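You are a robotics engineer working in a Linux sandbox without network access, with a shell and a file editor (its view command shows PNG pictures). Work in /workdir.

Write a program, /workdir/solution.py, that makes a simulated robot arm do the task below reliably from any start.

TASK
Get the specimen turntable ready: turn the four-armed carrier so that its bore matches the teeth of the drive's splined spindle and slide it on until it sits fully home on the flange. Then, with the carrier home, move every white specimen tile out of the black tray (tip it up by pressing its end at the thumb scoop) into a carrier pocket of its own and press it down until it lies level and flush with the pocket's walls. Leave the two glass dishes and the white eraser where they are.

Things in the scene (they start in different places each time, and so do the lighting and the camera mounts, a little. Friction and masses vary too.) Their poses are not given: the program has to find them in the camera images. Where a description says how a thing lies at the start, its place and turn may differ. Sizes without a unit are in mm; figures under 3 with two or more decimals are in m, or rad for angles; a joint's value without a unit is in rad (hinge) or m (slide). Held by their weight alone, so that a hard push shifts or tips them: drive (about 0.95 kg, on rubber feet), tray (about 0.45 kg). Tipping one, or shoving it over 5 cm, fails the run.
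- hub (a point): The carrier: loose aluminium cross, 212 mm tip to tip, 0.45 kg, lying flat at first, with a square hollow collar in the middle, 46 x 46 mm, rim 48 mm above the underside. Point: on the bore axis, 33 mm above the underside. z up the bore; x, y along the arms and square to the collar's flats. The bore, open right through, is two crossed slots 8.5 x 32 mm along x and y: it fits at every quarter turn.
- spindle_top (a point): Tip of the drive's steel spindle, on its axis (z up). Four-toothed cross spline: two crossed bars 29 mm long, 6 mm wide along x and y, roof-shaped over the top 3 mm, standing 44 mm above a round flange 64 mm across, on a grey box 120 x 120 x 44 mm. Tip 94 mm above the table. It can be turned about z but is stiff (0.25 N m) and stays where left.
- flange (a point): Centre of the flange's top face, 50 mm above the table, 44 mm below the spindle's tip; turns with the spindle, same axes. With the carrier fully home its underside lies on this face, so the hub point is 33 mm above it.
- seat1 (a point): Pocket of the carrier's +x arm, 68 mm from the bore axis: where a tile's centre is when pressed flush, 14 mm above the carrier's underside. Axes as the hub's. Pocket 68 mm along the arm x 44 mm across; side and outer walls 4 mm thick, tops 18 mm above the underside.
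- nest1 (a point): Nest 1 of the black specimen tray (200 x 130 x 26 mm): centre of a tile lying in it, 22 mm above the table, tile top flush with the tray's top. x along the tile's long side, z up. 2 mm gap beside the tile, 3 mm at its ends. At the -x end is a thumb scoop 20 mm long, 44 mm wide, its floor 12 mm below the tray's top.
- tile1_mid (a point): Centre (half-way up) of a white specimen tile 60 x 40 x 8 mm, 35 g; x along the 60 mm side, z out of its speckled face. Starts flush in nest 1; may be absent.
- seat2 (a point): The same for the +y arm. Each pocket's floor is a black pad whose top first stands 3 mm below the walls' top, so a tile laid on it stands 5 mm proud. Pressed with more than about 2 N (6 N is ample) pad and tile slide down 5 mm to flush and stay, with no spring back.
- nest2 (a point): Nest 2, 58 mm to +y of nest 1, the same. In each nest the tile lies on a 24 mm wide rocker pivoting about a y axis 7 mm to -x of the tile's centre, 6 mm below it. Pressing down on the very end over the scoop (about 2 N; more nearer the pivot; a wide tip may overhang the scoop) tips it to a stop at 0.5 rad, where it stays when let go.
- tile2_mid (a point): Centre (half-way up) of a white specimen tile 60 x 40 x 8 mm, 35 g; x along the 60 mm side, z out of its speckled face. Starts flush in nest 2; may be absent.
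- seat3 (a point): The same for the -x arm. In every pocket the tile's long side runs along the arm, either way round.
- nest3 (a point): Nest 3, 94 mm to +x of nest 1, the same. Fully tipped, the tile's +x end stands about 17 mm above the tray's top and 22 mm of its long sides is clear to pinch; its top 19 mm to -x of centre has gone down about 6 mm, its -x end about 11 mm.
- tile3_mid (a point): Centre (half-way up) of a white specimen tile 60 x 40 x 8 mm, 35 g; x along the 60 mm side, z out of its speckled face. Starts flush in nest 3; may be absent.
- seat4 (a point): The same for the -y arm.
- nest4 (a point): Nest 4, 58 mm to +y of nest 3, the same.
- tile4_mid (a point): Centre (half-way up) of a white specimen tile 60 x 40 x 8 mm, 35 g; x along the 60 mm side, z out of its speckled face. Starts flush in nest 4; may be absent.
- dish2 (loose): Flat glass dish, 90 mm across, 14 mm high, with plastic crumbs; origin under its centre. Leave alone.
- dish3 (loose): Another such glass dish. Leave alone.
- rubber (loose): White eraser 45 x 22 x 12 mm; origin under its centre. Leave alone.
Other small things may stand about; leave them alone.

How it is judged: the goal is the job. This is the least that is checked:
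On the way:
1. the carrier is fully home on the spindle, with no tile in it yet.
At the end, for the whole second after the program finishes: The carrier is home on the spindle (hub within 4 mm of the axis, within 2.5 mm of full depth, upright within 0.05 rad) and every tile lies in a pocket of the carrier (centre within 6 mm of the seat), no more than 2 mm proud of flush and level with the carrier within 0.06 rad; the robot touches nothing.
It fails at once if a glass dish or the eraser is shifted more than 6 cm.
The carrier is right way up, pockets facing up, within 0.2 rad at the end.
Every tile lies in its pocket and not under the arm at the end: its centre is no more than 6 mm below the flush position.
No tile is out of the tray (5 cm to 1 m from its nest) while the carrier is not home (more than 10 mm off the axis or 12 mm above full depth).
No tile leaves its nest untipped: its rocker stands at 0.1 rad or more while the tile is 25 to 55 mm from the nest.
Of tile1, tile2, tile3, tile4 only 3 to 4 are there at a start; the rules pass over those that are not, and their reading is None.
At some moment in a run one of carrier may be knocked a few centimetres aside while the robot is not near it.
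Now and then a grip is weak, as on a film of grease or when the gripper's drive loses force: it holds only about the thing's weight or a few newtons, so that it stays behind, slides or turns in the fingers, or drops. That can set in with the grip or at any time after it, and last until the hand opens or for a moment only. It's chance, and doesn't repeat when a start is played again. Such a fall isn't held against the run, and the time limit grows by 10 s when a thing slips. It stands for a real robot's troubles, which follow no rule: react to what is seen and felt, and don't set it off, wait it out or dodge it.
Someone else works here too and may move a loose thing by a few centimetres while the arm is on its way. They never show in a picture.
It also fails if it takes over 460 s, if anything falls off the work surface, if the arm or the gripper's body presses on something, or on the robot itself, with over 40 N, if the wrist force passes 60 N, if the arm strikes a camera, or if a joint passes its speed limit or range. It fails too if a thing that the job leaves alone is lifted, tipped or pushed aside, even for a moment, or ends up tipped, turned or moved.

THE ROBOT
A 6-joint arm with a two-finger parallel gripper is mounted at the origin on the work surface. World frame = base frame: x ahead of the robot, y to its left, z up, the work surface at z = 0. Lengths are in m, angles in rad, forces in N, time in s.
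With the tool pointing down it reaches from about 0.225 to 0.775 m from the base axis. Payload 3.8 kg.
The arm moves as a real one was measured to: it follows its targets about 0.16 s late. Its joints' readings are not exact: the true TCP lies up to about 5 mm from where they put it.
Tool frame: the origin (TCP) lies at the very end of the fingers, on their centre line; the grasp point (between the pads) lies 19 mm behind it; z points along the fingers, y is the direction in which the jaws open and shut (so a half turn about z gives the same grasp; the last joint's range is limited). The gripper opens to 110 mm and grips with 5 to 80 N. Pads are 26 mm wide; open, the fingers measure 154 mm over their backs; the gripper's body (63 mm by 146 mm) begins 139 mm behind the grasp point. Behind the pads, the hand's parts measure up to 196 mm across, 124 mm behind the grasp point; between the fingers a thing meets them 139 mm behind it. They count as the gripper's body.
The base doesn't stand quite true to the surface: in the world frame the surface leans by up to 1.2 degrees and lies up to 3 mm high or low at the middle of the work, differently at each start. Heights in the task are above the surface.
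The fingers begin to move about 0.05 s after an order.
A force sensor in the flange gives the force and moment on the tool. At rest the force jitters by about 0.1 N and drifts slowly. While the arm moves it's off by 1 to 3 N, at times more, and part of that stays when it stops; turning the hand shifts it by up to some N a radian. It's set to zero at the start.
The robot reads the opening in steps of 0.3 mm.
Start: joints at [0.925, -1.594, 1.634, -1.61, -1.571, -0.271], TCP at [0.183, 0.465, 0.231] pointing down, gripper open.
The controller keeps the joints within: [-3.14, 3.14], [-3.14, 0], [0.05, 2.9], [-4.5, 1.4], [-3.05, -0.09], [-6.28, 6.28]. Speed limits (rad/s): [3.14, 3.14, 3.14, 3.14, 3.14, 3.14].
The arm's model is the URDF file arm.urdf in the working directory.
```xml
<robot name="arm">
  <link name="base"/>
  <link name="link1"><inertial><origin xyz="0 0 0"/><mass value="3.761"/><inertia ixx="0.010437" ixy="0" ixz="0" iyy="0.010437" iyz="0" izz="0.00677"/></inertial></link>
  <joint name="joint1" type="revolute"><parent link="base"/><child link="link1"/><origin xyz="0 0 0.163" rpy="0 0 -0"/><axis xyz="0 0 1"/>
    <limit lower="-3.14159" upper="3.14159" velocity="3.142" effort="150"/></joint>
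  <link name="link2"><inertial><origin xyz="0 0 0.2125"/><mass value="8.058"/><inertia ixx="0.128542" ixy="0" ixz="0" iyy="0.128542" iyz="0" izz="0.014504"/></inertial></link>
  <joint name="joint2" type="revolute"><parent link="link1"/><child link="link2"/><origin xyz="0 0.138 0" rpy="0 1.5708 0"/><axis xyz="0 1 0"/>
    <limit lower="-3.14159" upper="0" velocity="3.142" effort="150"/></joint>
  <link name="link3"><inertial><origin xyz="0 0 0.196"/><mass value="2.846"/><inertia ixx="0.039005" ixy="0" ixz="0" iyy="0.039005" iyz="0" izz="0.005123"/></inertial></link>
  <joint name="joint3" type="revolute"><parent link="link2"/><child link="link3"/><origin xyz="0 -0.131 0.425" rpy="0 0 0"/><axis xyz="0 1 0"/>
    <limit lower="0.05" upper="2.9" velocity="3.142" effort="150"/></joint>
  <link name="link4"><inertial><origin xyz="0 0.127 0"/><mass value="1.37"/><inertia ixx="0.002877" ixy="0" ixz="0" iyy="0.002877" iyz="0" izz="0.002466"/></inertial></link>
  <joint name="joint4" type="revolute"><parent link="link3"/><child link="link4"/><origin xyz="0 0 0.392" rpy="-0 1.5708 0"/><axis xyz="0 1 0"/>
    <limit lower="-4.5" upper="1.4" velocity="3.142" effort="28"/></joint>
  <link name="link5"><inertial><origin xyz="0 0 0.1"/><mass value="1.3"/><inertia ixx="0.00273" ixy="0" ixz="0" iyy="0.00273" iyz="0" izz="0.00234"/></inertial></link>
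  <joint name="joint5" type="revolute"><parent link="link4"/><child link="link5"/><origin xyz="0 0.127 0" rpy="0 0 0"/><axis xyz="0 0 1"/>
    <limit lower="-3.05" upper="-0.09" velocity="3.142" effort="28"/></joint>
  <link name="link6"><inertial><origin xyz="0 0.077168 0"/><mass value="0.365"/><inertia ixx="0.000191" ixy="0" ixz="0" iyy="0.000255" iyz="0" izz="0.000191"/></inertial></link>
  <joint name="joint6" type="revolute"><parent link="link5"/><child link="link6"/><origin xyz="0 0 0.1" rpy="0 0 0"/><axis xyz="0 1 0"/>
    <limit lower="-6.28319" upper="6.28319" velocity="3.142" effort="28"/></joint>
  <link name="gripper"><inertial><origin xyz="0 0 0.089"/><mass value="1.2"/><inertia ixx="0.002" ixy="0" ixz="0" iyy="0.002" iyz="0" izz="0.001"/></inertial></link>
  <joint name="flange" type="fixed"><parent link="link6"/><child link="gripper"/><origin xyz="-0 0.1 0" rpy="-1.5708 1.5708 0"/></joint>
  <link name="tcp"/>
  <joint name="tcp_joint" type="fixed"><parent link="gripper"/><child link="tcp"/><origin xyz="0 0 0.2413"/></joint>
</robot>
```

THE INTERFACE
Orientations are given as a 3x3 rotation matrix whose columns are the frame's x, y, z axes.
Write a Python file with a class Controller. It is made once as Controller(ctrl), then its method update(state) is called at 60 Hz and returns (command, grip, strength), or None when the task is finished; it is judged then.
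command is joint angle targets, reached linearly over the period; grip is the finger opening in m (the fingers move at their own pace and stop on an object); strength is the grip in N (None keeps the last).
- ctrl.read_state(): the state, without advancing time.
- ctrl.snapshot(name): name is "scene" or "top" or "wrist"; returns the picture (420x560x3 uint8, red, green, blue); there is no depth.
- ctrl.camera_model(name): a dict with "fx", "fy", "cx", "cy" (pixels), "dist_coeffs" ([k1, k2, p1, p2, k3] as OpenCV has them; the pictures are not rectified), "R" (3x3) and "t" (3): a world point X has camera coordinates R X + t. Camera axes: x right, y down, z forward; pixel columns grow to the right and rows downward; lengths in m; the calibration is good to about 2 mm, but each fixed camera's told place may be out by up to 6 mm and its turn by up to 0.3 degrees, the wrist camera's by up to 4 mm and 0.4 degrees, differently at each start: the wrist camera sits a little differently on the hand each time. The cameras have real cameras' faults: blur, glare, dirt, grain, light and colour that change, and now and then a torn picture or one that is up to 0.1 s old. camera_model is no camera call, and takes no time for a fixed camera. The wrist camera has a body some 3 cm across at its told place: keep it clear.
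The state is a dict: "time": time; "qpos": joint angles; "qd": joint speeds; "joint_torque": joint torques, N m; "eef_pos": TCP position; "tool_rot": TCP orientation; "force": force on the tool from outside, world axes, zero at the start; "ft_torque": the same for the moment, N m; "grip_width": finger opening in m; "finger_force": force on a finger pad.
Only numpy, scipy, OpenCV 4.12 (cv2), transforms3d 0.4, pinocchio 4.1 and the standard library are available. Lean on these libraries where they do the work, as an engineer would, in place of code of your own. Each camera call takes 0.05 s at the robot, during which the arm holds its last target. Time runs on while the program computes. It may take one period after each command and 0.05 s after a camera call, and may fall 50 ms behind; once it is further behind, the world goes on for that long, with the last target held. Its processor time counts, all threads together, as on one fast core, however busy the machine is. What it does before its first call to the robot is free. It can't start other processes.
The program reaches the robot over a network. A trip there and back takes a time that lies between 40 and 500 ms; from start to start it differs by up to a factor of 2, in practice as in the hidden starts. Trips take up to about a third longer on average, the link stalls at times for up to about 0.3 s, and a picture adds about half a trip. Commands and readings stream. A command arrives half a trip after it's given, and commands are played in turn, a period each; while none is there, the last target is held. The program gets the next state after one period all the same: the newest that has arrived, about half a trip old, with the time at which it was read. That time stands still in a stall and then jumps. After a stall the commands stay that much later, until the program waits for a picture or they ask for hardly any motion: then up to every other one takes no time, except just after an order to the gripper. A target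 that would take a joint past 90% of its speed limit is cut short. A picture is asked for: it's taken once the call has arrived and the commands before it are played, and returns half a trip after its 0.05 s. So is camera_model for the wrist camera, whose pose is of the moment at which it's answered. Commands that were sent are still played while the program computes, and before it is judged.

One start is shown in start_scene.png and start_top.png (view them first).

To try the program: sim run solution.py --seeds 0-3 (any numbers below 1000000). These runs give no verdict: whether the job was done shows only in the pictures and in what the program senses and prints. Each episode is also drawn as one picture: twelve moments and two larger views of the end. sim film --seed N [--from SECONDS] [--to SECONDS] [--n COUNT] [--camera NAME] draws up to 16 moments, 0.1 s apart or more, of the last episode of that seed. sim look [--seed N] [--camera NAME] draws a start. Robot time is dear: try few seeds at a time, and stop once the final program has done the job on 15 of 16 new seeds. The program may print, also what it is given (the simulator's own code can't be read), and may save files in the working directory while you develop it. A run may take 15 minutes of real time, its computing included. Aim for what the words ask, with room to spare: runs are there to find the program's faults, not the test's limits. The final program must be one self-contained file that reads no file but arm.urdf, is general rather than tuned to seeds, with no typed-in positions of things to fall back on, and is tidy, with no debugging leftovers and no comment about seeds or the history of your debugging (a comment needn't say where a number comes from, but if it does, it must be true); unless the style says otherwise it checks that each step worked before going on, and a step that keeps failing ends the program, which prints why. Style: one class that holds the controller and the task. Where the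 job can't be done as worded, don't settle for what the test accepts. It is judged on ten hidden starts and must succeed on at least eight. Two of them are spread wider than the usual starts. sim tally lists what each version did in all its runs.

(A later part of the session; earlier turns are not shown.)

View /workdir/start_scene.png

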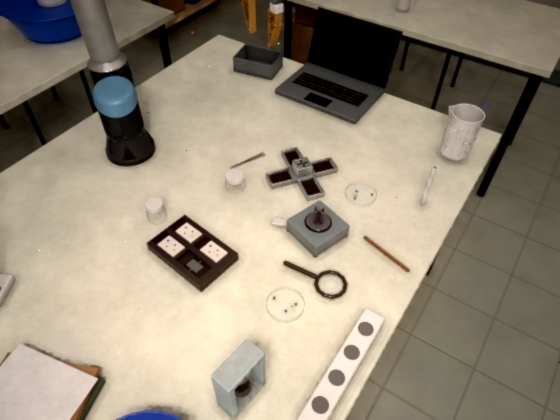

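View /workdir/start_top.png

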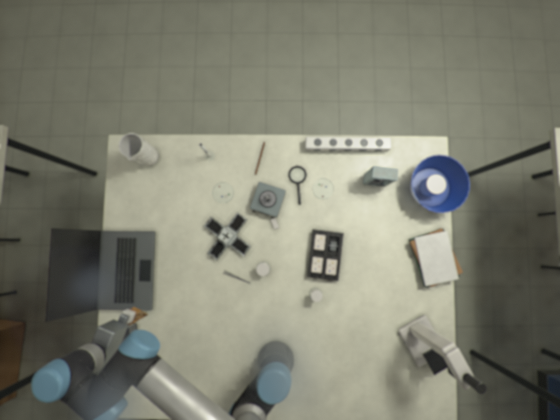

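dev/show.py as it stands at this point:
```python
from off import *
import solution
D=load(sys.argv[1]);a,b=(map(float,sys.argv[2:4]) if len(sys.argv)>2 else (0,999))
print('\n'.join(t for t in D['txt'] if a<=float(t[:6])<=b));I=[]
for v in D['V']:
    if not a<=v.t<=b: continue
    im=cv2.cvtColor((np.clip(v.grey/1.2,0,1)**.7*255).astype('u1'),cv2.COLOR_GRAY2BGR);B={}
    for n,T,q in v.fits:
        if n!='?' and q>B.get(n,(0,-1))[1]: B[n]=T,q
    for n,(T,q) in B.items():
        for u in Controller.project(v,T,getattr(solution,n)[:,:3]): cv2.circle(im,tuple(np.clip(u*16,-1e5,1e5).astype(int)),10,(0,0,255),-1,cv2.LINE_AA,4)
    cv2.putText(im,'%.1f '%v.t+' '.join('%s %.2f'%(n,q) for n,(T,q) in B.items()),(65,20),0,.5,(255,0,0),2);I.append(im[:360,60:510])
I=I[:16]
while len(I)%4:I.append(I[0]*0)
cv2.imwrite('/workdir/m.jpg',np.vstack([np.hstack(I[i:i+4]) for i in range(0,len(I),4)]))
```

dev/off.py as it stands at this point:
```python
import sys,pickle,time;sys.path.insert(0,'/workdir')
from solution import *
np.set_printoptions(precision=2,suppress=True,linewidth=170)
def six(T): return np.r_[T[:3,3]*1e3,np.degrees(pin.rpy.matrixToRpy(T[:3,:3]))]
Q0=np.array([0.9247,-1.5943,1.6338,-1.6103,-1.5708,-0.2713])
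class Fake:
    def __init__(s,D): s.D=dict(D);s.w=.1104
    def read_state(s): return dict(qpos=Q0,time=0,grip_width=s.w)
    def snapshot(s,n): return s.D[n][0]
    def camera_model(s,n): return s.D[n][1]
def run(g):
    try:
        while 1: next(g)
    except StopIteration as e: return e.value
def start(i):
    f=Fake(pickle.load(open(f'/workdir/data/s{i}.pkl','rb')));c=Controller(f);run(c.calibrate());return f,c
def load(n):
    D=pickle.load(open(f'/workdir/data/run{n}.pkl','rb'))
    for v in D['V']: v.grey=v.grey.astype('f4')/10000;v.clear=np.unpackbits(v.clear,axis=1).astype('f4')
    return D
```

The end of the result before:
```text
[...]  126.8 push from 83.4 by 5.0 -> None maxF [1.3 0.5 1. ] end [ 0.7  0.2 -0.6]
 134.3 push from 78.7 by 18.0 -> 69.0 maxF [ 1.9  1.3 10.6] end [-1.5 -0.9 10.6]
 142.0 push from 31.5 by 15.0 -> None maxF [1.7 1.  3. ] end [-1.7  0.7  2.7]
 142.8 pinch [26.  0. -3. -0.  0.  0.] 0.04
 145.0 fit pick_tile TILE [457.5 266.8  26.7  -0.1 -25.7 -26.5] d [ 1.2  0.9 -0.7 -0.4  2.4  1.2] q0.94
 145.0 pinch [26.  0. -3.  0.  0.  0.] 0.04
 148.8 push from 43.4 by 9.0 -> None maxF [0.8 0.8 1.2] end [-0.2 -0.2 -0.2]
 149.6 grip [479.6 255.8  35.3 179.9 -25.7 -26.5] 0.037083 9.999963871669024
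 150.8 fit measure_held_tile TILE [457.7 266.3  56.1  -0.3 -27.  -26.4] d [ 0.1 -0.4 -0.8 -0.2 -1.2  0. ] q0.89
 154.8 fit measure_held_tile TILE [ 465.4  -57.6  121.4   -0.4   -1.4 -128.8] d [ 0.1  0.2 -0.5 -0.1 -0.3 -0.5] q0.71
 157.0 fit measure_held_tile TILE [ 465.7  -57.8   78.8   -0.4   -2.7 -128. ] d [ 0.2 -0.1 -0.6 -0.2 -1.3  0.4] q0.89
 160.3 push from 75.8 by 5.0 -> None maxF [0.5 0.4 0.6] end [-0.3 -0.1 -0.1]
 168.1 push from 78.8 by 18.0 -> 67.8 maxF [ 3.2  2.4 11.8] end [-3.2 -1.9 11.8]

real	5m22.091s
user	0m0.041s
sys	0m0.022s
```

```bash
cd /workdir; python3 dev/show.py 12 125 165 | grep -v -E "track"; for s in 1 5 12; do python3 dev/show.py $s | grep -E "grip|inspect|pinch" | cut -c1-150; done
python3 -c "
import pickle,numpy as np
np.set_printoptions(precision=1,suppress=True,linewidth=170)
for s,a,b in((12,136.6,138.3),(8,115,117)):
  L=pickle.load(open(f'data/run{s}.pkl','rb'))['L'];print(L[(L[:,0]>a)&(L[:,0]<b)][::4][:,[0,3,4,5,6,10,11]].T)"; sim film --seed 12 --from 136.6 --to 138.2 --n 12 --camera wrist | tee o.txt; cp $(grep -o '/workdir/pics.*png' o.txt) g.png; sim tally
```

View /workdir/g.png

```text
 128.7 push from 33.1 by 15.0 -> 22.1 maxF [ 4.7  1.3 12.4] end [-3.9  0.3 11.8]
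 129.5 pinch [26.  0. -3.  0.  0.  0.] 0.04
 131.8 fit pick_tile TILE [ 390.8 -406.7   28.9   -0.8  -30.2   11.3] d [ 0.4 -0.9 -0.5 -0.2 -0.2 -0.1] q0.94
 131.8 pinch [26.  0. -3.  0. -0.  0.] 0.04
 136.4 push from 47.1 by 9.0 -> None maxF [0.8 0.8 0.7] end [ 0.3 -0.1 -0.5]
 137.2 grip [ 414.4 -402.1   39.3  179.2  -30.2   11.3] 0.038398 4.303052052855492
 138.4 SAY trying again: it slipped from the fingers
 143.2 best recognise_stray [ 390.6 -405.    26.9   -1.6  -29.5   11.1] d [-0.2  0.2 -0.  -0.2  0.4  0.1] q1.00
 150.9 best find_stray [ 390.8 -405.1   29.    -1.6  -30.1   11.1] d [ 1.1 -0.2  1.7 -0.1 -0.6 -0.1] q0.88
 150.9 SAY found the tile
 150.9 pinch [26. -0. -3.  0.  0.  0.] 0.04
 156.5 fit pick_tile TILE [ 390.8 -405.3   28.7   -1.5  -30.2   11. ] d [-0.2 -0.1 -0.3  0.1 -0.  -0. ] q0.98
 156.5 pinch [26.  0. -3.  0.  0.  0.] 0.04
 161.1 push from 46.9 by 9.0 -> None maxF [0.8 1.  0.6] end [ 0.8  0.2 -0.4]
 162.0 grip [ 414.3 -400.7   39.1  178.5  -30.2   11. ] 0.037346 9.99994520447217
 163.2 fit measure_held_tile TILE [ 390.2 -405.    58.9   -1.6  -30.    11.5] d [-0.4  0.3  0.5  0.2  0.1  0.4] q0.88
  36.3 grip [502.2 205.8  26.2 179.8  -0.8 170.8] 0.043921 50.002374189252805
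  79.9 pinch [26.  0. -3.  0.  0.  0.] 0.04
  82.2 pinch [26.  0. -3.  0.  0.  0.] 0.04
  87.2 grip [ 525.7 -195.4   36.2 -179.8  -27.2   31.2] 0.037872 10.000012291129678
 116.3 pinch [24.  0. -3.  0.  0.  0.] 0.04
 118.6 pinch [26.  0. -3.  0.  0.  0.] 0.04
 123.7 grip [ 636.3 -195.1   35.2 -180.   -26.5   31.4] 0.037872 9.999979475978762
 154.5 pinch [24.  0. -3.  0.  0.  0.] 0.04
 156.8 pinch [26. -0. -3.  0.  0.  0.] 0.04
 161.8 grip [ 607.1 -146.4   36.  -179.8  -26.7   31.1] 0.037872 10.000027832575142
  37.2 grip [ 543.9 -250.    20.9  179.3   -0.6  110.6] 0.043921 49.996932690360154
  82.8 pinch [24. -0. -3. -0.  0.  0.] 0.04
  85.0 pinch [26.  0. -2. -0.  0.  0.] 0.04
  90.0 grip [ 418.7  165.9   37.4 -179.1  -26.1  -30.4] 0.037872 9.999761148355901
 118.1 pinch [24.  0. -3.  0.  0.  0.] 0.04
 120.3 pinch [26.  0. -2.  0.  0.  0.] 0.04
 125.3 grip [ 447.1  215.5   38.5 -179.2  -26.6  -30.6] 0.037872 9.999641384929419
 153.3 pinch [24.  0. -3.  0. -0.  0.] 0.04
 155.5 pinch [26.  0. -2.  0.  0.  0.] 0.04
 160.5 grip [ 500.7  118.2   37.1 -179.   -26.2  -30.4] 0.037872 9.99980375636369
 189.9 pinch [26.  0. -3.  0.  0.  0.] 0.04
 192.2 pinch [26. -0. -3. -0.  0.  0.] 0.04
 197.2 grip [ 530.8  169.6   37.2 -178.9  -26.3  -30.5] 0.037872 9.999938327819109
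 224.1 fit inspect TILE [ 627.2  109.9   65.6   -1.2    0.8 -148.8] d [ 0.2  0.1 -0.9 -0.2 -0.2 -0.2] q0.97
 224.1 fit inspect TILE [627.4 110.1  66.5   0.8  -0.4  31.3] d [ 0.1  0.  -0.1 -0.2  0.6 -0.1] q0.73
 224.1 fit inspect TILE_BACK [ 627.6  110.2   67.1   -0.9    0.3 -148.6] d [-0.4 -0.   0.5  0.1 -0.8 -0. ] q1.00
 224.1 fit inspect TILE [721.3  87.3  65.5   1.9   0.1 -58.5] d [ 0.4  0.3 -1.1  0.9 -0.9  0.1] q0.84
 224.1 fit inspect TILE [720.9  87.9  66.7  -1.5   0.3 121.5] d [ 0.3 -0.4  0.1 -0.4  1.3  0. ] q0.66
 224.1 fit inspect TILE_BACK [720.9  88.   66.5   1.   -0.8 -58.5] d [-0.4  0.4 -0.1 -0.  -1.8  0.1] q0.99
 224.1 fit inspect TILE [743.7 181.3  67.7   1.4  -0.7  31.3] d [ 0.5  0.1 -1.4  0.3  0.4 -0.1] q0.98
 224.1 fit inspect TILE [ 743.5  181.2   68.4   -1.     1.  -148.7] d [-0.3 -0.1 -0.6  0.  -0.  -0.1] q0.68
 224.1 fit inspect TILE_BACK [743.5 181.2  68.7   0.8  -1.2  31.4] d [ 0.3  0.1 -0.4 -0.2 -0.1 -0.1] q1.00
 224.1 fit inspect TILE [649.8 203.6  67.5  -2.2  -1.1 121.5] d [ 0.1  0.  -1.5 -1.2 -0.1  0.1] q1.00
 224.1 fit inspect TILE [650.  203.4  68.7   1.7   1.8 -58.6] d [ 0.1  0.1 -0.3  0.6  0.8 -0. ] q0.69
 224.1 fit inspect TILE_BACK [650.  203.3  68.7  -1.7  -1.9 121.5] d [-0.2 -0.1 -0.2 -0.6 -0.9  0.1] q1.00
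  40.3 grip [593.2 270.3  26.9 179.8   0.8 171.2] 0.043921 49.998569605549044
  90.1 pinch [26.  0. -3.  0.  0.  0.] 0.04
  92.4 pinch [26. -0. -3.  0.  0.  0.] 0.04
  97.8 grip [ 424.7 -458.6   39.8  179.2  -30.5   11.2] 0.037872 10.000040126033127
 129.5 pinch [26.  0. -3.  0.  0.  0.] 0.04
 131.8 pinch [26.  0. -3.  0. -0.  0.] 0.04
 137.2 grip [ 414.4 -402.1   39.3  179.2  -30.2   11.3] 0.038398 4.303052052855492
 150.9 pinch [26. -0. -3.  0.  0.  0.] 0.04
 156.5 pinch [26.  0. -3.  0.  0.  0.] 0.04
 162.0 grip [ 414.3 -400.7   39.1  178.5  -30.2   11. ] 0.037346 9.99994520447217
 193.6 pinch [24. -0. -3.  0.  0.  0.] 0.04
 195.9 pinch [26.  0. -3.  0. -0.  0.] 0.04
 201.3 grip [ 517.3 -440.2   42.   179.   -30.3   11.3] 0.038924 2.498231939971447
 233.2 pinch [24.  0. -3.  0.  0.  0.] 0.04
 235.4 pinch [26.  0. -3.  0.  0.  0.] 0.04
 240.9 grip [ 506.5 -382.8   41.2  178.7  -29.8   11.5] 0.037083 9.99999638646841
 267.3 fit inspect TILE [534.7 -30.2  66.8  -0.2   1.2 149.5] d [ 0.8  0.  -0.9  0.3  0.3 -0.1] q0.87
 267.3 fit inspect TILE [535.6 -30.8  68.1   0.1   0.9 -30.5] d [ 0.3 -0.   0.4 -0.3  1.9 -0.1] q0.66
 267.3 fit inspect TILE_BACK [535.8 -30.9  68.2  -0.3  -1.5 149.6] d [-0.6  0.1  0.4  0.2 -2.4 -0. ] q0.99
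 267.3 fit inspect TILE [ 559.3 -123.8   68.1    2.2    0.4 -120.4] d [ 0.3 -0.1 -0.2  1.2 -0.1  0. ] q0.97
 267.3 fit inspect TILE [ 559.8 -123.5   70.    -1.5    0.6   59.7] d [ 0.2 -0.1  1.7 -0.5  1.1  0.1] q0.67
 267.3 fit inspect TILE_BACK [ 559.9 -123.5   70.2    1.5   -0.7 -120.3] d [-0.3  0.2  1.9  0.5 -1.1  0.1] q0.98
 267.3 fit inspect TILE [653.7 -99.6  69.    0.3  -1.2 -30.6] d [ 1.   0.4 -1.1 -0.2 -0.2 -0.2] q0.99
 267.3 fit inspect TILE [653.5 -99.6  69.7  -0.8   2.1 149.4] d [-0.9 -0.2 -0.4 -0.3  1.1 -0.2] q0.73
 267.3 fit inspect TILE_BACK [653.4 -99.6  70.1   0.5  -2.3 -30.6] d [ 0.8  0.2  0.   0.1 -1.3 -0.2] q1.00
 267.3 fit inspect TILE [628.8  -6.   68.2  -2.1  -0.7  59.3] d [ 0.4 -0.2 -1.3 -1.1 -0.2 -0.3] q0.88
 267.3 fit inspect TILE [ 628.8   -6.3   68.8    1.6    1.7 -120.7] d [-0.2  0.3 -0.7  0.6  1.3 -0.3] q0.67
 267.3 fit inspect TILE_BACK [628.7  -6.3  68.3  -1.5  -2.1  59.4] d [ 0.2 -0.3 -1.2 -0.5 -1.7 -0.2] q0.99
[[136.6 136.7 136.8 136.8 136.9 136.9 137.  137.1 137.2 137.2 137.3 137.3 137.4 137.5 137.6 137.6 137.7 137.8 137.8 137.9 137.9 138.  138.1 138.2 138.2 138.3]
 [ 39.4  39.4  39.3  39.3  39.3  39.3  39.3  39.4  39.4  39.4  39.4  39.4  39.4  39.4  39.4  39.4  39.4  39.8  40.9  43.1  46.4  50.5  55.1  59.5  63.3  66.1]
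 [  3.5   3.7   3.5   3.5   3.4   3.4   3.5   3.4   3.5   3.6   3.4   3.4   3.5   3.4   3.4   3.7   3.3   3.1   4.1   3.7   3.4   3.3   4.3   3.9   3.8   4.5]
 [ -1.1  -0.8  -0.9  -0.9  -1.   -0.8  -0.9  -1.1  -0.9  -1.   -0.6  -1.   -1.   -1.   -0.8  -1.1  -0.8  -1.4  -1.   -0.7  -0.3  -0.2  -0.8  -0.8  -1.3  -1.4]
 [  0.7   0.7   0.7   0.5   0.7   0.8   0.7   0.9   0.5   0.8   0.8   0.7   0.4   0.6   0.4   0.5   0.1  -0.1   0.    0.5   0.3   1.3   1.2   0.9   1.    0.8]
 [ 50.   50.   50.   48.9  46.   42.9  39.4  37.9  37.9  37.6  38.9  39.2  39.2  39.2  39.2  39.2  39.2  39.2  38.9  38.7  37.9  25.5   6.3   1.6   0.5   0.5]
 [  0.    0.    0.    0.    0.    0.    1.4  10.   10.    7.3   2.6   2.5   2.4   2.4   2.4   2.4   2.4   2.4   2.4   2.4   2.4   0.    0.    0.    0.    0. ]]
[[115.  115.1 115.2 115.2 115.3 115.3 115.4 115.5 115.5 115.6 115.7 115.8 115.8 115.9 116.  116.  116.1 116.2 116.2 116.3 116.3 116.4 116.5 116.5 116.6]
 [ 35.3  35.3  35.3  35.3  35.3  35.3  35.3  35.3  35.3  35.3  35.3  35.3  35.4  36.   37.5  40.1  43.7  48.1  52.6  56.9  60.4  62.8  64.2  64.8  65. ]
 [  9.1   9.3   9.3   9.3   9.3   9.2   9.2   9.3   9.3   9.5   9.3   9.4   9.2   9.2   9.7   8.3   9.3   9.8   9.3   8.9   9.1   9.7  10.2   9.7   9.7]
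 [  3.2   3.2   3.    3.2   3.3   3.4   3.3   3.4   3.2   3.2   3.1   3.3   3.3   2.5   3.    3.1   2.5   2.1   2.9   2.8   2.    3.2   3.1   2.5   2.4]
 [  3.2   3.5   3.4   3.    3.3   3.6   3.2   3.4   3.5   3.5   3.4   3.    2.8   3.2   2.3   1.7   2.4   3.8   3.7   1.9   2.8   3.3   2.8   2.7   2.9]
 [ 44.7  41.6  38.1  37.9  37.9  37.9  37.9  37.9  37.9  37.9  37.9  37.9  37.9  37.9  37.9  37.9  37.9  37.9  37.9  37.9  37.9  37.9  37.9  37.9  37.9]
 [  0.    0.    5.   10.   10.   10.   10.   10.   10.   10.   10.   10.   10.   10.   10.   10.   10.   10.   10.   10.   10.   10.   10.   10.   10. ]]
picture: /workdir/pics/part_2_12.png
version 1, dev/p0.py: 2 runs, on seeds 0-1; peak wrist force 0 N, highest fall 0 mm, largest shift of a thing to be left alone 0 mm
version 2, dev/p1.py: 16 runs, on seeds 0-15; peak wrist force 0 N, highest fall 0 mm, largest shift of a thing to be left alone 0 mm
version 3, dev/p2.py: 4 runs, on seeds 0-1,5,9; peak wrist force 19 N, highest fall 0 mm, largest shift of a thing to be left alone 0 mm
version 4, dev/traced.py: 1 runs, on seeds 9; peak wrist force 22 N, highest fall 0 mm, largest shift of a thing to be left alone 2 mm
version 5, dev/traced.py: 4 runs, on seeds 0-1,5,8; peak wrist force 23 N, highest fall 1 mm, largest shift of a thing to be left alone 4 mm
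version 6, dev/traced.py: 4 runs, on seeds 1,5,8,12; peak wrist force 23 N, highest fall 1 mm, largest shift of a thing to be left alone 5 mm
The program as it stands hasn't run.
```

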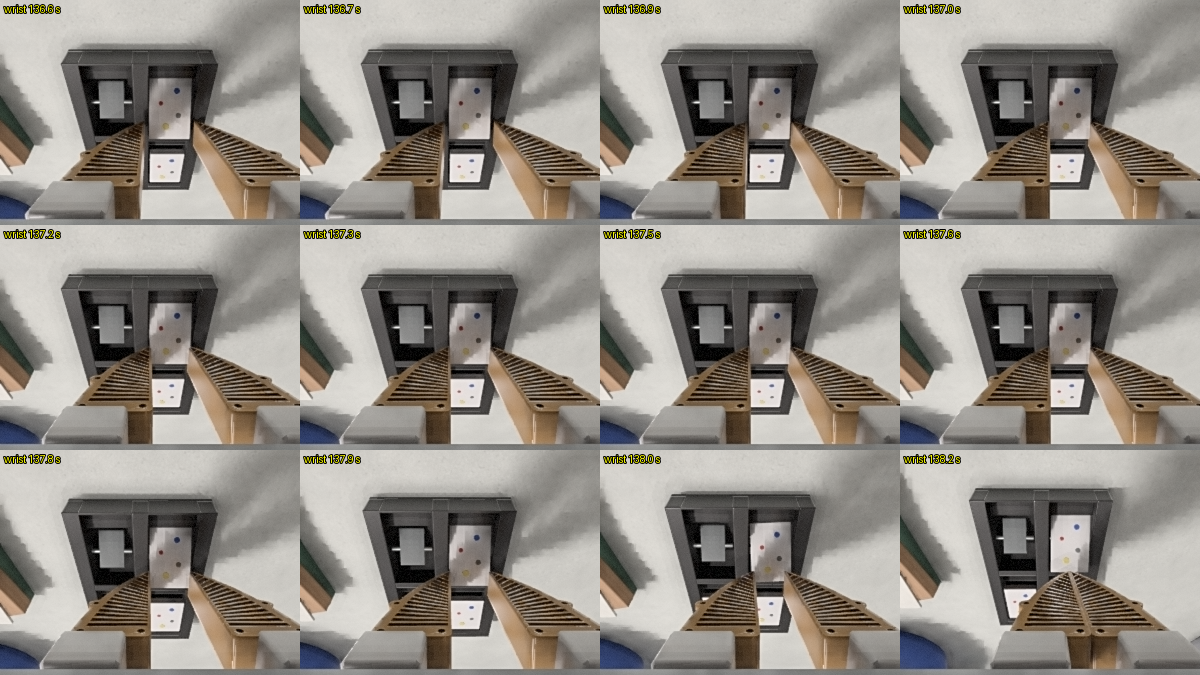

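```bash
cd /workdir; cat > dev/a5.py <<'E'
from off import *
R=[]
for s in(1,8):
    D=load(s);V=[v for v in D['V'] if v.name=='scene'];a,b=[np.log(v.grey+.1)-cv2.GaussianBlur(np.log(v.grey+.1),(0,0),8) for v in (V[0],V[-1])]
    R.append(cv2.resize(np.clip(np.dstack([a,a,b])*200+128,0,255).astype('u1'),None,fx=1.7,fy=1.7))
cv2.imwrite('m.jpg',np.hstack(R))
for s in(1,5,8,12):
    print(s,*[t[:95] for t in load(s)['txt'] if 'track' in t or 'recognise_c' in t or 'DRIVE' in t or 'TRAY' in t or 'recognise_tray' in t][:22],sep='\n')
E
python3 dev/a5.py
```

View /workdir/m.jpg

```text
1
   8.7 best recognise_tray [ 560.9 -206.3    2.8    0.1    0.3   31.4] d [-1.3 -0.2  2.8  0.1  
  18.6 fit measure_drive DRIVE [617.4   7.    0.7   0.1   0.2 110.9] d [-0.   0.2  0.4 -0.   0.
  25.1 fit measure_drive DRIVE [617.4   7.1   1.7   0.1   0.2 110.9] d [ 0.  -0.  -0.5 -0.   0.
  27.4 best recognise_carrier [502.2 206.3   1.2   0.5  -0.   80.9] d [ 0.7  0.2  1.2  0.5 -0. 
  30.4 best recognise_carrier [501.9 205.9   1.2  -0.2  -0.8 170.8] d [ 2.3  0.5 -0.1 -0.1 -0.3
  54.5 best recognise_carrier [ 617.8    7.8   50.7   -0.    -0.6 -177.3] d [-0.4 -0.5 -0.9 -0.
  63.5 best recognise_tray [ 560.3 -206.5    2.2    0.4    0.2   31.3] d [-0.6  0.1 -0.5  0.3 -
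  66.7 fit survey_tray TRAY [ 560.4 -206.5    2.4    0.4    0.2   31.4] d [ 0.1 -0.1  0.1  0.1 
  92.5 fit track_carrier CARRIER [ 615.7    5.3   51.1   -0.    -0.5 -178.7] d [ 2.3  2.4 -0.1 
  95.0 fit track_carrier CARRIER [ 615.4    5.    51.1   -0.1   -0.5 -178.7] d [ 0.2  0.3 -0.  
 100.3 fit track_carrier CARRIER [ 615.6    5.1   51.    -0.1   -0.5 -178.8] d [-0.2 -0.1 -0.1 
 129.7 fit track_carrier CARRIER [ 615.9    5.7   51.    -0.1   -0.5 -178.8] d [-0.3 -0.5  0.  
 132.2 fit track_carrier CARRIER [ 615.8    5.6   51.1   -0.2   -0.5 -178.8] d [ 0.1  0.1  0.1 
 137.5 fit track_carrier CARRIER [616.3   6.1  51.2  -0.1  -0.6 179.2] d [-0.5 -0.5  0.1  0.  -
 166.9 fit track_carrier CARRIER [616.5   6.5  51.   -0.1  -0.6 179.5] d [-0.3 -0.4 -0.2 -0.   
 169.4 fit track_carrier CARRIER [616.4   6.1  50.9  -0.1  -0.6 179.4] d [ 0.1  0.3 -0.1  0.  -
 174.7 fit track_carrier CARRIER [616.4   6.3  50.7  -0.2  -0.6 179.6] d [ 0.1 -0.2 -0.2 -0.1 -
 184.1 best recognise_tray [ 570.  -216.5    1.5   -0.5    0.2 -149. ] d [  2.9  -1.6  -0.9  -0
 196.3 best recognise_tray [ 555.2 -223.4   -7.4    0.    -0.5 -148.9] d [  2.1  -0.6  -7.4   0
 201.7 best recognise_tray [ 397.5  612.7  -30.5    0.2   -0.1 -179.9] d [   3.5    0.7  -30.5 
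 204.2 best recognise_tray [311.3 612.  -27.2  -0.1   0.2  -0. ] d [  8.9  -1.9 -27.2  -0.1   0
 209.4 best recognise_tray [ 508.7 -181.     3.1    0.2   -0.1  -58.7] d [   2.3    1.     3.1 
5
   7.0 best recognise_tray [455.7 178.6   4.1   0.4   0.  -29.6] d [  1.6  -1.6   4.1   0.4   0
  19.2 fit measure_drive DRIVE [685.1 146.7   2.7  -1.    0.1 170.2] d [-0.3 -0.2  0.3 -0.2 -0.
  25.4 fit measure_drive DRIVE [685.3 146.5   4.6  -1.    0.2 170.2] d [-0.2  0.2 -0.5  0.   0.
  28.3 best recognise_carrier [ 544.2 -250.1   -4.4   -0.3   -0.7  110.5] d [-0.  -0.5 -4.4 -0.
  31.4 best recognise_carrier [ 544.  -249.6   -4.1   -0.7   -0.6  110.6] d [ 0.5  0.   0.3 -0.
  56.9 best recognise_carrier [ 685.   145.4   53.7   -0.8    0.8 -145.7] d [ 0.2  0.2 -0.9 -0.
  66.6 best recognise_tray [455.3 178.6   3.7   0.5   0.3 -29.6] d [-0.3 -0.2 -0.4  0.1  0.2  0
  69.7 fit survey_tray TRAY [455.2 178.6   3.9   0.7   0.6 -29.6] d [-0.1  0.   0.2  0.2  0.3 -
  95.5 fit track_carrier CARRIER [ 684.8  145.3   54.5   -0.8    0.8 -145.7] d [ 0.2  0.  -0.2 
  97.9 fit track_carrier CARRIER [ 684.8  144.9   54.3   -0.8    0.9 -145.7] d [ 0.2  0.3 -0.2 
 103.2 fit track_carrier CARRIER [ 684.7  145.3   54.1   -0.8    0.9 -145.7] d [-0.1 -0.3 -0.1 
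 130.7 fit track_carrier CARRIER [ 684.9  144.9   54.1   -0.7    1.  -145.6] d [ 0.   0.5 -0.  
 133.2 fit track_carrier CARRIER [ 684.8  144.7   54.1   -0.7    1.  -145.6] d [ 0.2  0.1  0.  
 138.4 fit track_carrier CARRIER [ 684.9  144.6   54.    -0.7    1.  -147.4] d [-0.   0.1 -0.1 
 167.8 fit track_carrier CARRIER [ 684.4  145.2   54.    -0.8    0.9 -146.9] d [ 0.1 -0.8 -0.1 
 170.2 fit track_carrier CARRIER [ 684.4  144.9   54.    -0.9    0.9 -146.9] d [ 0.2  0.2  0.  
 175.5 fit track_carrier CARRIER [ 684.3  145.1   53.9   -0.9    0.8 -146.9] d [ 0.  -0.2 -0.1 
 205.1 fit track_carrier CARRIER [ 685.4  144.8   53.9   -0.9    0.9 -147. ] d [-0.8  0.8 -0.  
 207.6 fit track_carrier CARRIER [ 685.3  144.8   53.9   -0.9    1.1 -147. ] d [ 0.1  0.  -0.  
 212.9 fit track_carrier CARRIER [ 685.   145.2   53.8   -1.     1.1 -148.8] d [ 0.  -0.5 -0.  
 224.1 fit track_carrier CARRIER [ 685.4  145.8   53.8   -1.     1.1 -148.6] d [-0.7 -0.3 -0.1 
8
   6.2 best recognise_tray [402.9 262.    2.1   0.5  -0.2 -27.6] d [   2.3    3.     2.1    0.5
  15.4 fit measure_drive DRIVE [506.3  -4.2   1.6  -0.1  -0.2 103.4] d [-0.4 -0.3  0.1 -0.   0.
  21.5 fit measure_drive DRIVE [506.3  -4.2   2.3  -0.1  -0.3 103.4] d [ 0.  -0.  -0.3 -0.  -0.
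  24.1 best recognise_carrier [ 508.8 -366.6    2.5    0.1   -0.   117.5] d [-1.  -0.1  2.5  0.
  26.9 best recognise_carrier [ 508.5 -366.3    2.7    0.     0.1  117.5] d [ 0.4  0.1  0.2 -0.
  51.0 best recognise_carrier [507.2  -5.1  51.1  -0.2  -0.1 142.3] d [ 0.8 -0.  -1.1  0.1  0.1
  59.6 best recognise_tray [402.6 262.3   2.2   0.7   0.4 -27.6] d [-0.4 -1.9  0.1  0.2  0.6 -0
  62.4 fit survey_tray TRAY [402.6 262.4   2.    0.9   0.5 -27.6] d [-0.1  0.  -0.1  0.2  0.1  
  87.3 fit track_carrier CARRIER [507.6  -4.1  51.9  -0.1  -0.2 141.4] d [ 0.3 -1.  -0.1  0.1 -
  89.4 fit track_carrier CARRIER [507.4  -4.2  51.8  -0.1  -0.2 141.4] d [ 0.1  0.2 -0.1 -0.  -
  94.4 fit track_carrier CARRIER [507.5  -4.2  51.8  -0.   -0.2 141.5] d [-0.  -0.1 -0.   0.1 -
 121.3 fit track_carrier CARRIER [507.3  -3.9  51.7  -0.1  -0.3 141.6] d [ 0.3 -0.  -0.1 -0.1 -
 123.4 fit track_carrier CARRIER [507.4  -4.3  51.6  -0.2  -0.3 141.6] d [-0.3  0.2 -0.1 -0.1 -
 128.4 fit track_carrier CARRIER [507.3  -4.1  51.5  -0.1  -0.3 141.7] d [ 0.2 -0.1 -0.1  0.  -
 154.8 fit track_carrier CARRIER [508.   -4.5  51.5  -0.1  -0.2 141.6] d [-0.8 -0.2  0.   0.   
 157.0 fit track_carrier CARRIER [507.6  -4.4  51.6  -0.1  -0.1 141.7] d [0.4 0.2 0.1 0.1 0.1 0
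 161.9 fit track_carrier CARRIER [507.9  -4.6  51.8   0.    0.  141.7] d [-0.4 -0.   0.1  0.1  
 171.6 best recognise_tray [415.4 273.4  13.   -0.4  -0.4 153.3] d [  4.2   1.7  10.6   0.5   0
 179.4 best recognise_tray [405.6 265.3  12.    0.   -0.1 -26.6] d [  2.1   2.   12.    0.   -0
 182.2 best recognise_tray [ 548.     9.8   -5.3   -0.1    0.2 -126.8] d [  2.3  -0.7  -5.3  -0
 184.7 best recognise_tray [764.9  64.    6.2   0.    0.   -7.2] d [   3.1    0.4    6.2    0. 
 188.4 best recognise_tray [394.  274.9  -1.7  -0.2  -0.5 -26.2] d [  4.    1.1  -1.7  -0.2  -0
12
   9.5 best recognise_tray [ 444.8 -424.6    7.6   -0.2   -0.9   10.8] d [ 0.6 -0.7  7.6 -0.2 -
  21.0 fit measure_drive DRIVE [594.2 -63.4   5.4  -0.8  -1.4  75.5] d [ 0.1  0.2  0.4 -0.  -0.
  28.2 fit measure_drive DRIVE [594.2 -63.4   5.2  -0.8  -1.4  75.5] d [-0.  -0.   0.1 -0.   0.
  30.5 best recognise_carrier [593.8 271.3   1.9  -0.7  -0.2  81.3] d [ 0.5 -1.   1.9 -0.7 -0.2
  34.1 best recognise_carrier [593.6 270.4   1.9  -0.2   0.8 171.2] d [ 0.   0.9  0.  -0.1  0.1
  59.0 best recognise_carrier [593.3 -64.1  55.3  -0.8   1.  149.2] d [ 0.1 -0.3  0.2  0.9  0.6
  70.0 best recognise_tray [ 443.8 -424.9    7.5   -0.4   -0.8   10.9] d [-1.1 -0.2 -0.1 -0.2  
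  76.4 fit survey_tray TRAY [ 444.2 -424.9    7.4   -0.4   -1.3   10.9] d [ 0.4 -0.1 -0.1 -0.  
 104.1 fit track_carrier CARRIER [593.  -64.1  54.4  -0.5   1.  149.2] d [0.2 0.2 0.1 0.2 0.  0
 107.3 fit track_carrier CARRIER [592.9 -64.1  54.5  -0.4   1.1 149.2] d [0.1 0.  0.1 0.2 0.1 0
 113.0 fit track_carrier CARRIER [593.  -64.4  54.6  -0.2   1.1 149.2] d [-0.2  0.2  0.2  0.1  
 168.5 fit track_carrier CARRIER [592.7 -64.6  54.6  -0.2   1.3 149.3] d [ 0.2  0.3 -0.   0.   
 171.4 fit track_carrier CARRIER [592.4 -64.9  54.6  -0.2   1.4 149.3] d [ 0.1  0.4  0.   0.   
 177.1 fit track_carrier CARRIER [592.6 -64.6  54.7  -0.2   1.4 149.3] d [-0.1 -0.4  0.1 -0.1  
 208.9 fit track_carrier CARRIER [593.4 -65.2  54.7  -0.2   1.3 149.2] d [-1.   0.1 -0.  -0.  -
 211.8 fit track_carrier CARRIER [593.5 -65.4  54.7  -0.2   1.1 149.2] d [-0.1  0.2 -0.   0.  -
 217.1 fit track_carrier CARRIER [593.3 -65.4  54.8  -0.1   1.  149.2] d [ 0.2  0.1  0.1  0.1 -
 246.9 fit track_carrier CARRIER [593.6 -64.7  54.8  -0.3   1.  149.7] d [ 0.1 -0.8  0.  -0.2  
 249.8 fit track_carrier CARRIER [593.4 -65.1  54.8  -0.4   1.1 149.7] d [-0.1  0.4  0.  -0.1  
 255.5 fit track_carrier CARRIER [593.5 -64.7  54.8  -0.5   1.1 149.7] d [ 0.1 -0.4  0.  -0.   
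 267.3 fit track_carrier CARRIER [594.3 -65.   54.9  -0.5   1.  149.6] d [-0.8 -0.1  0.  -0.  -
```

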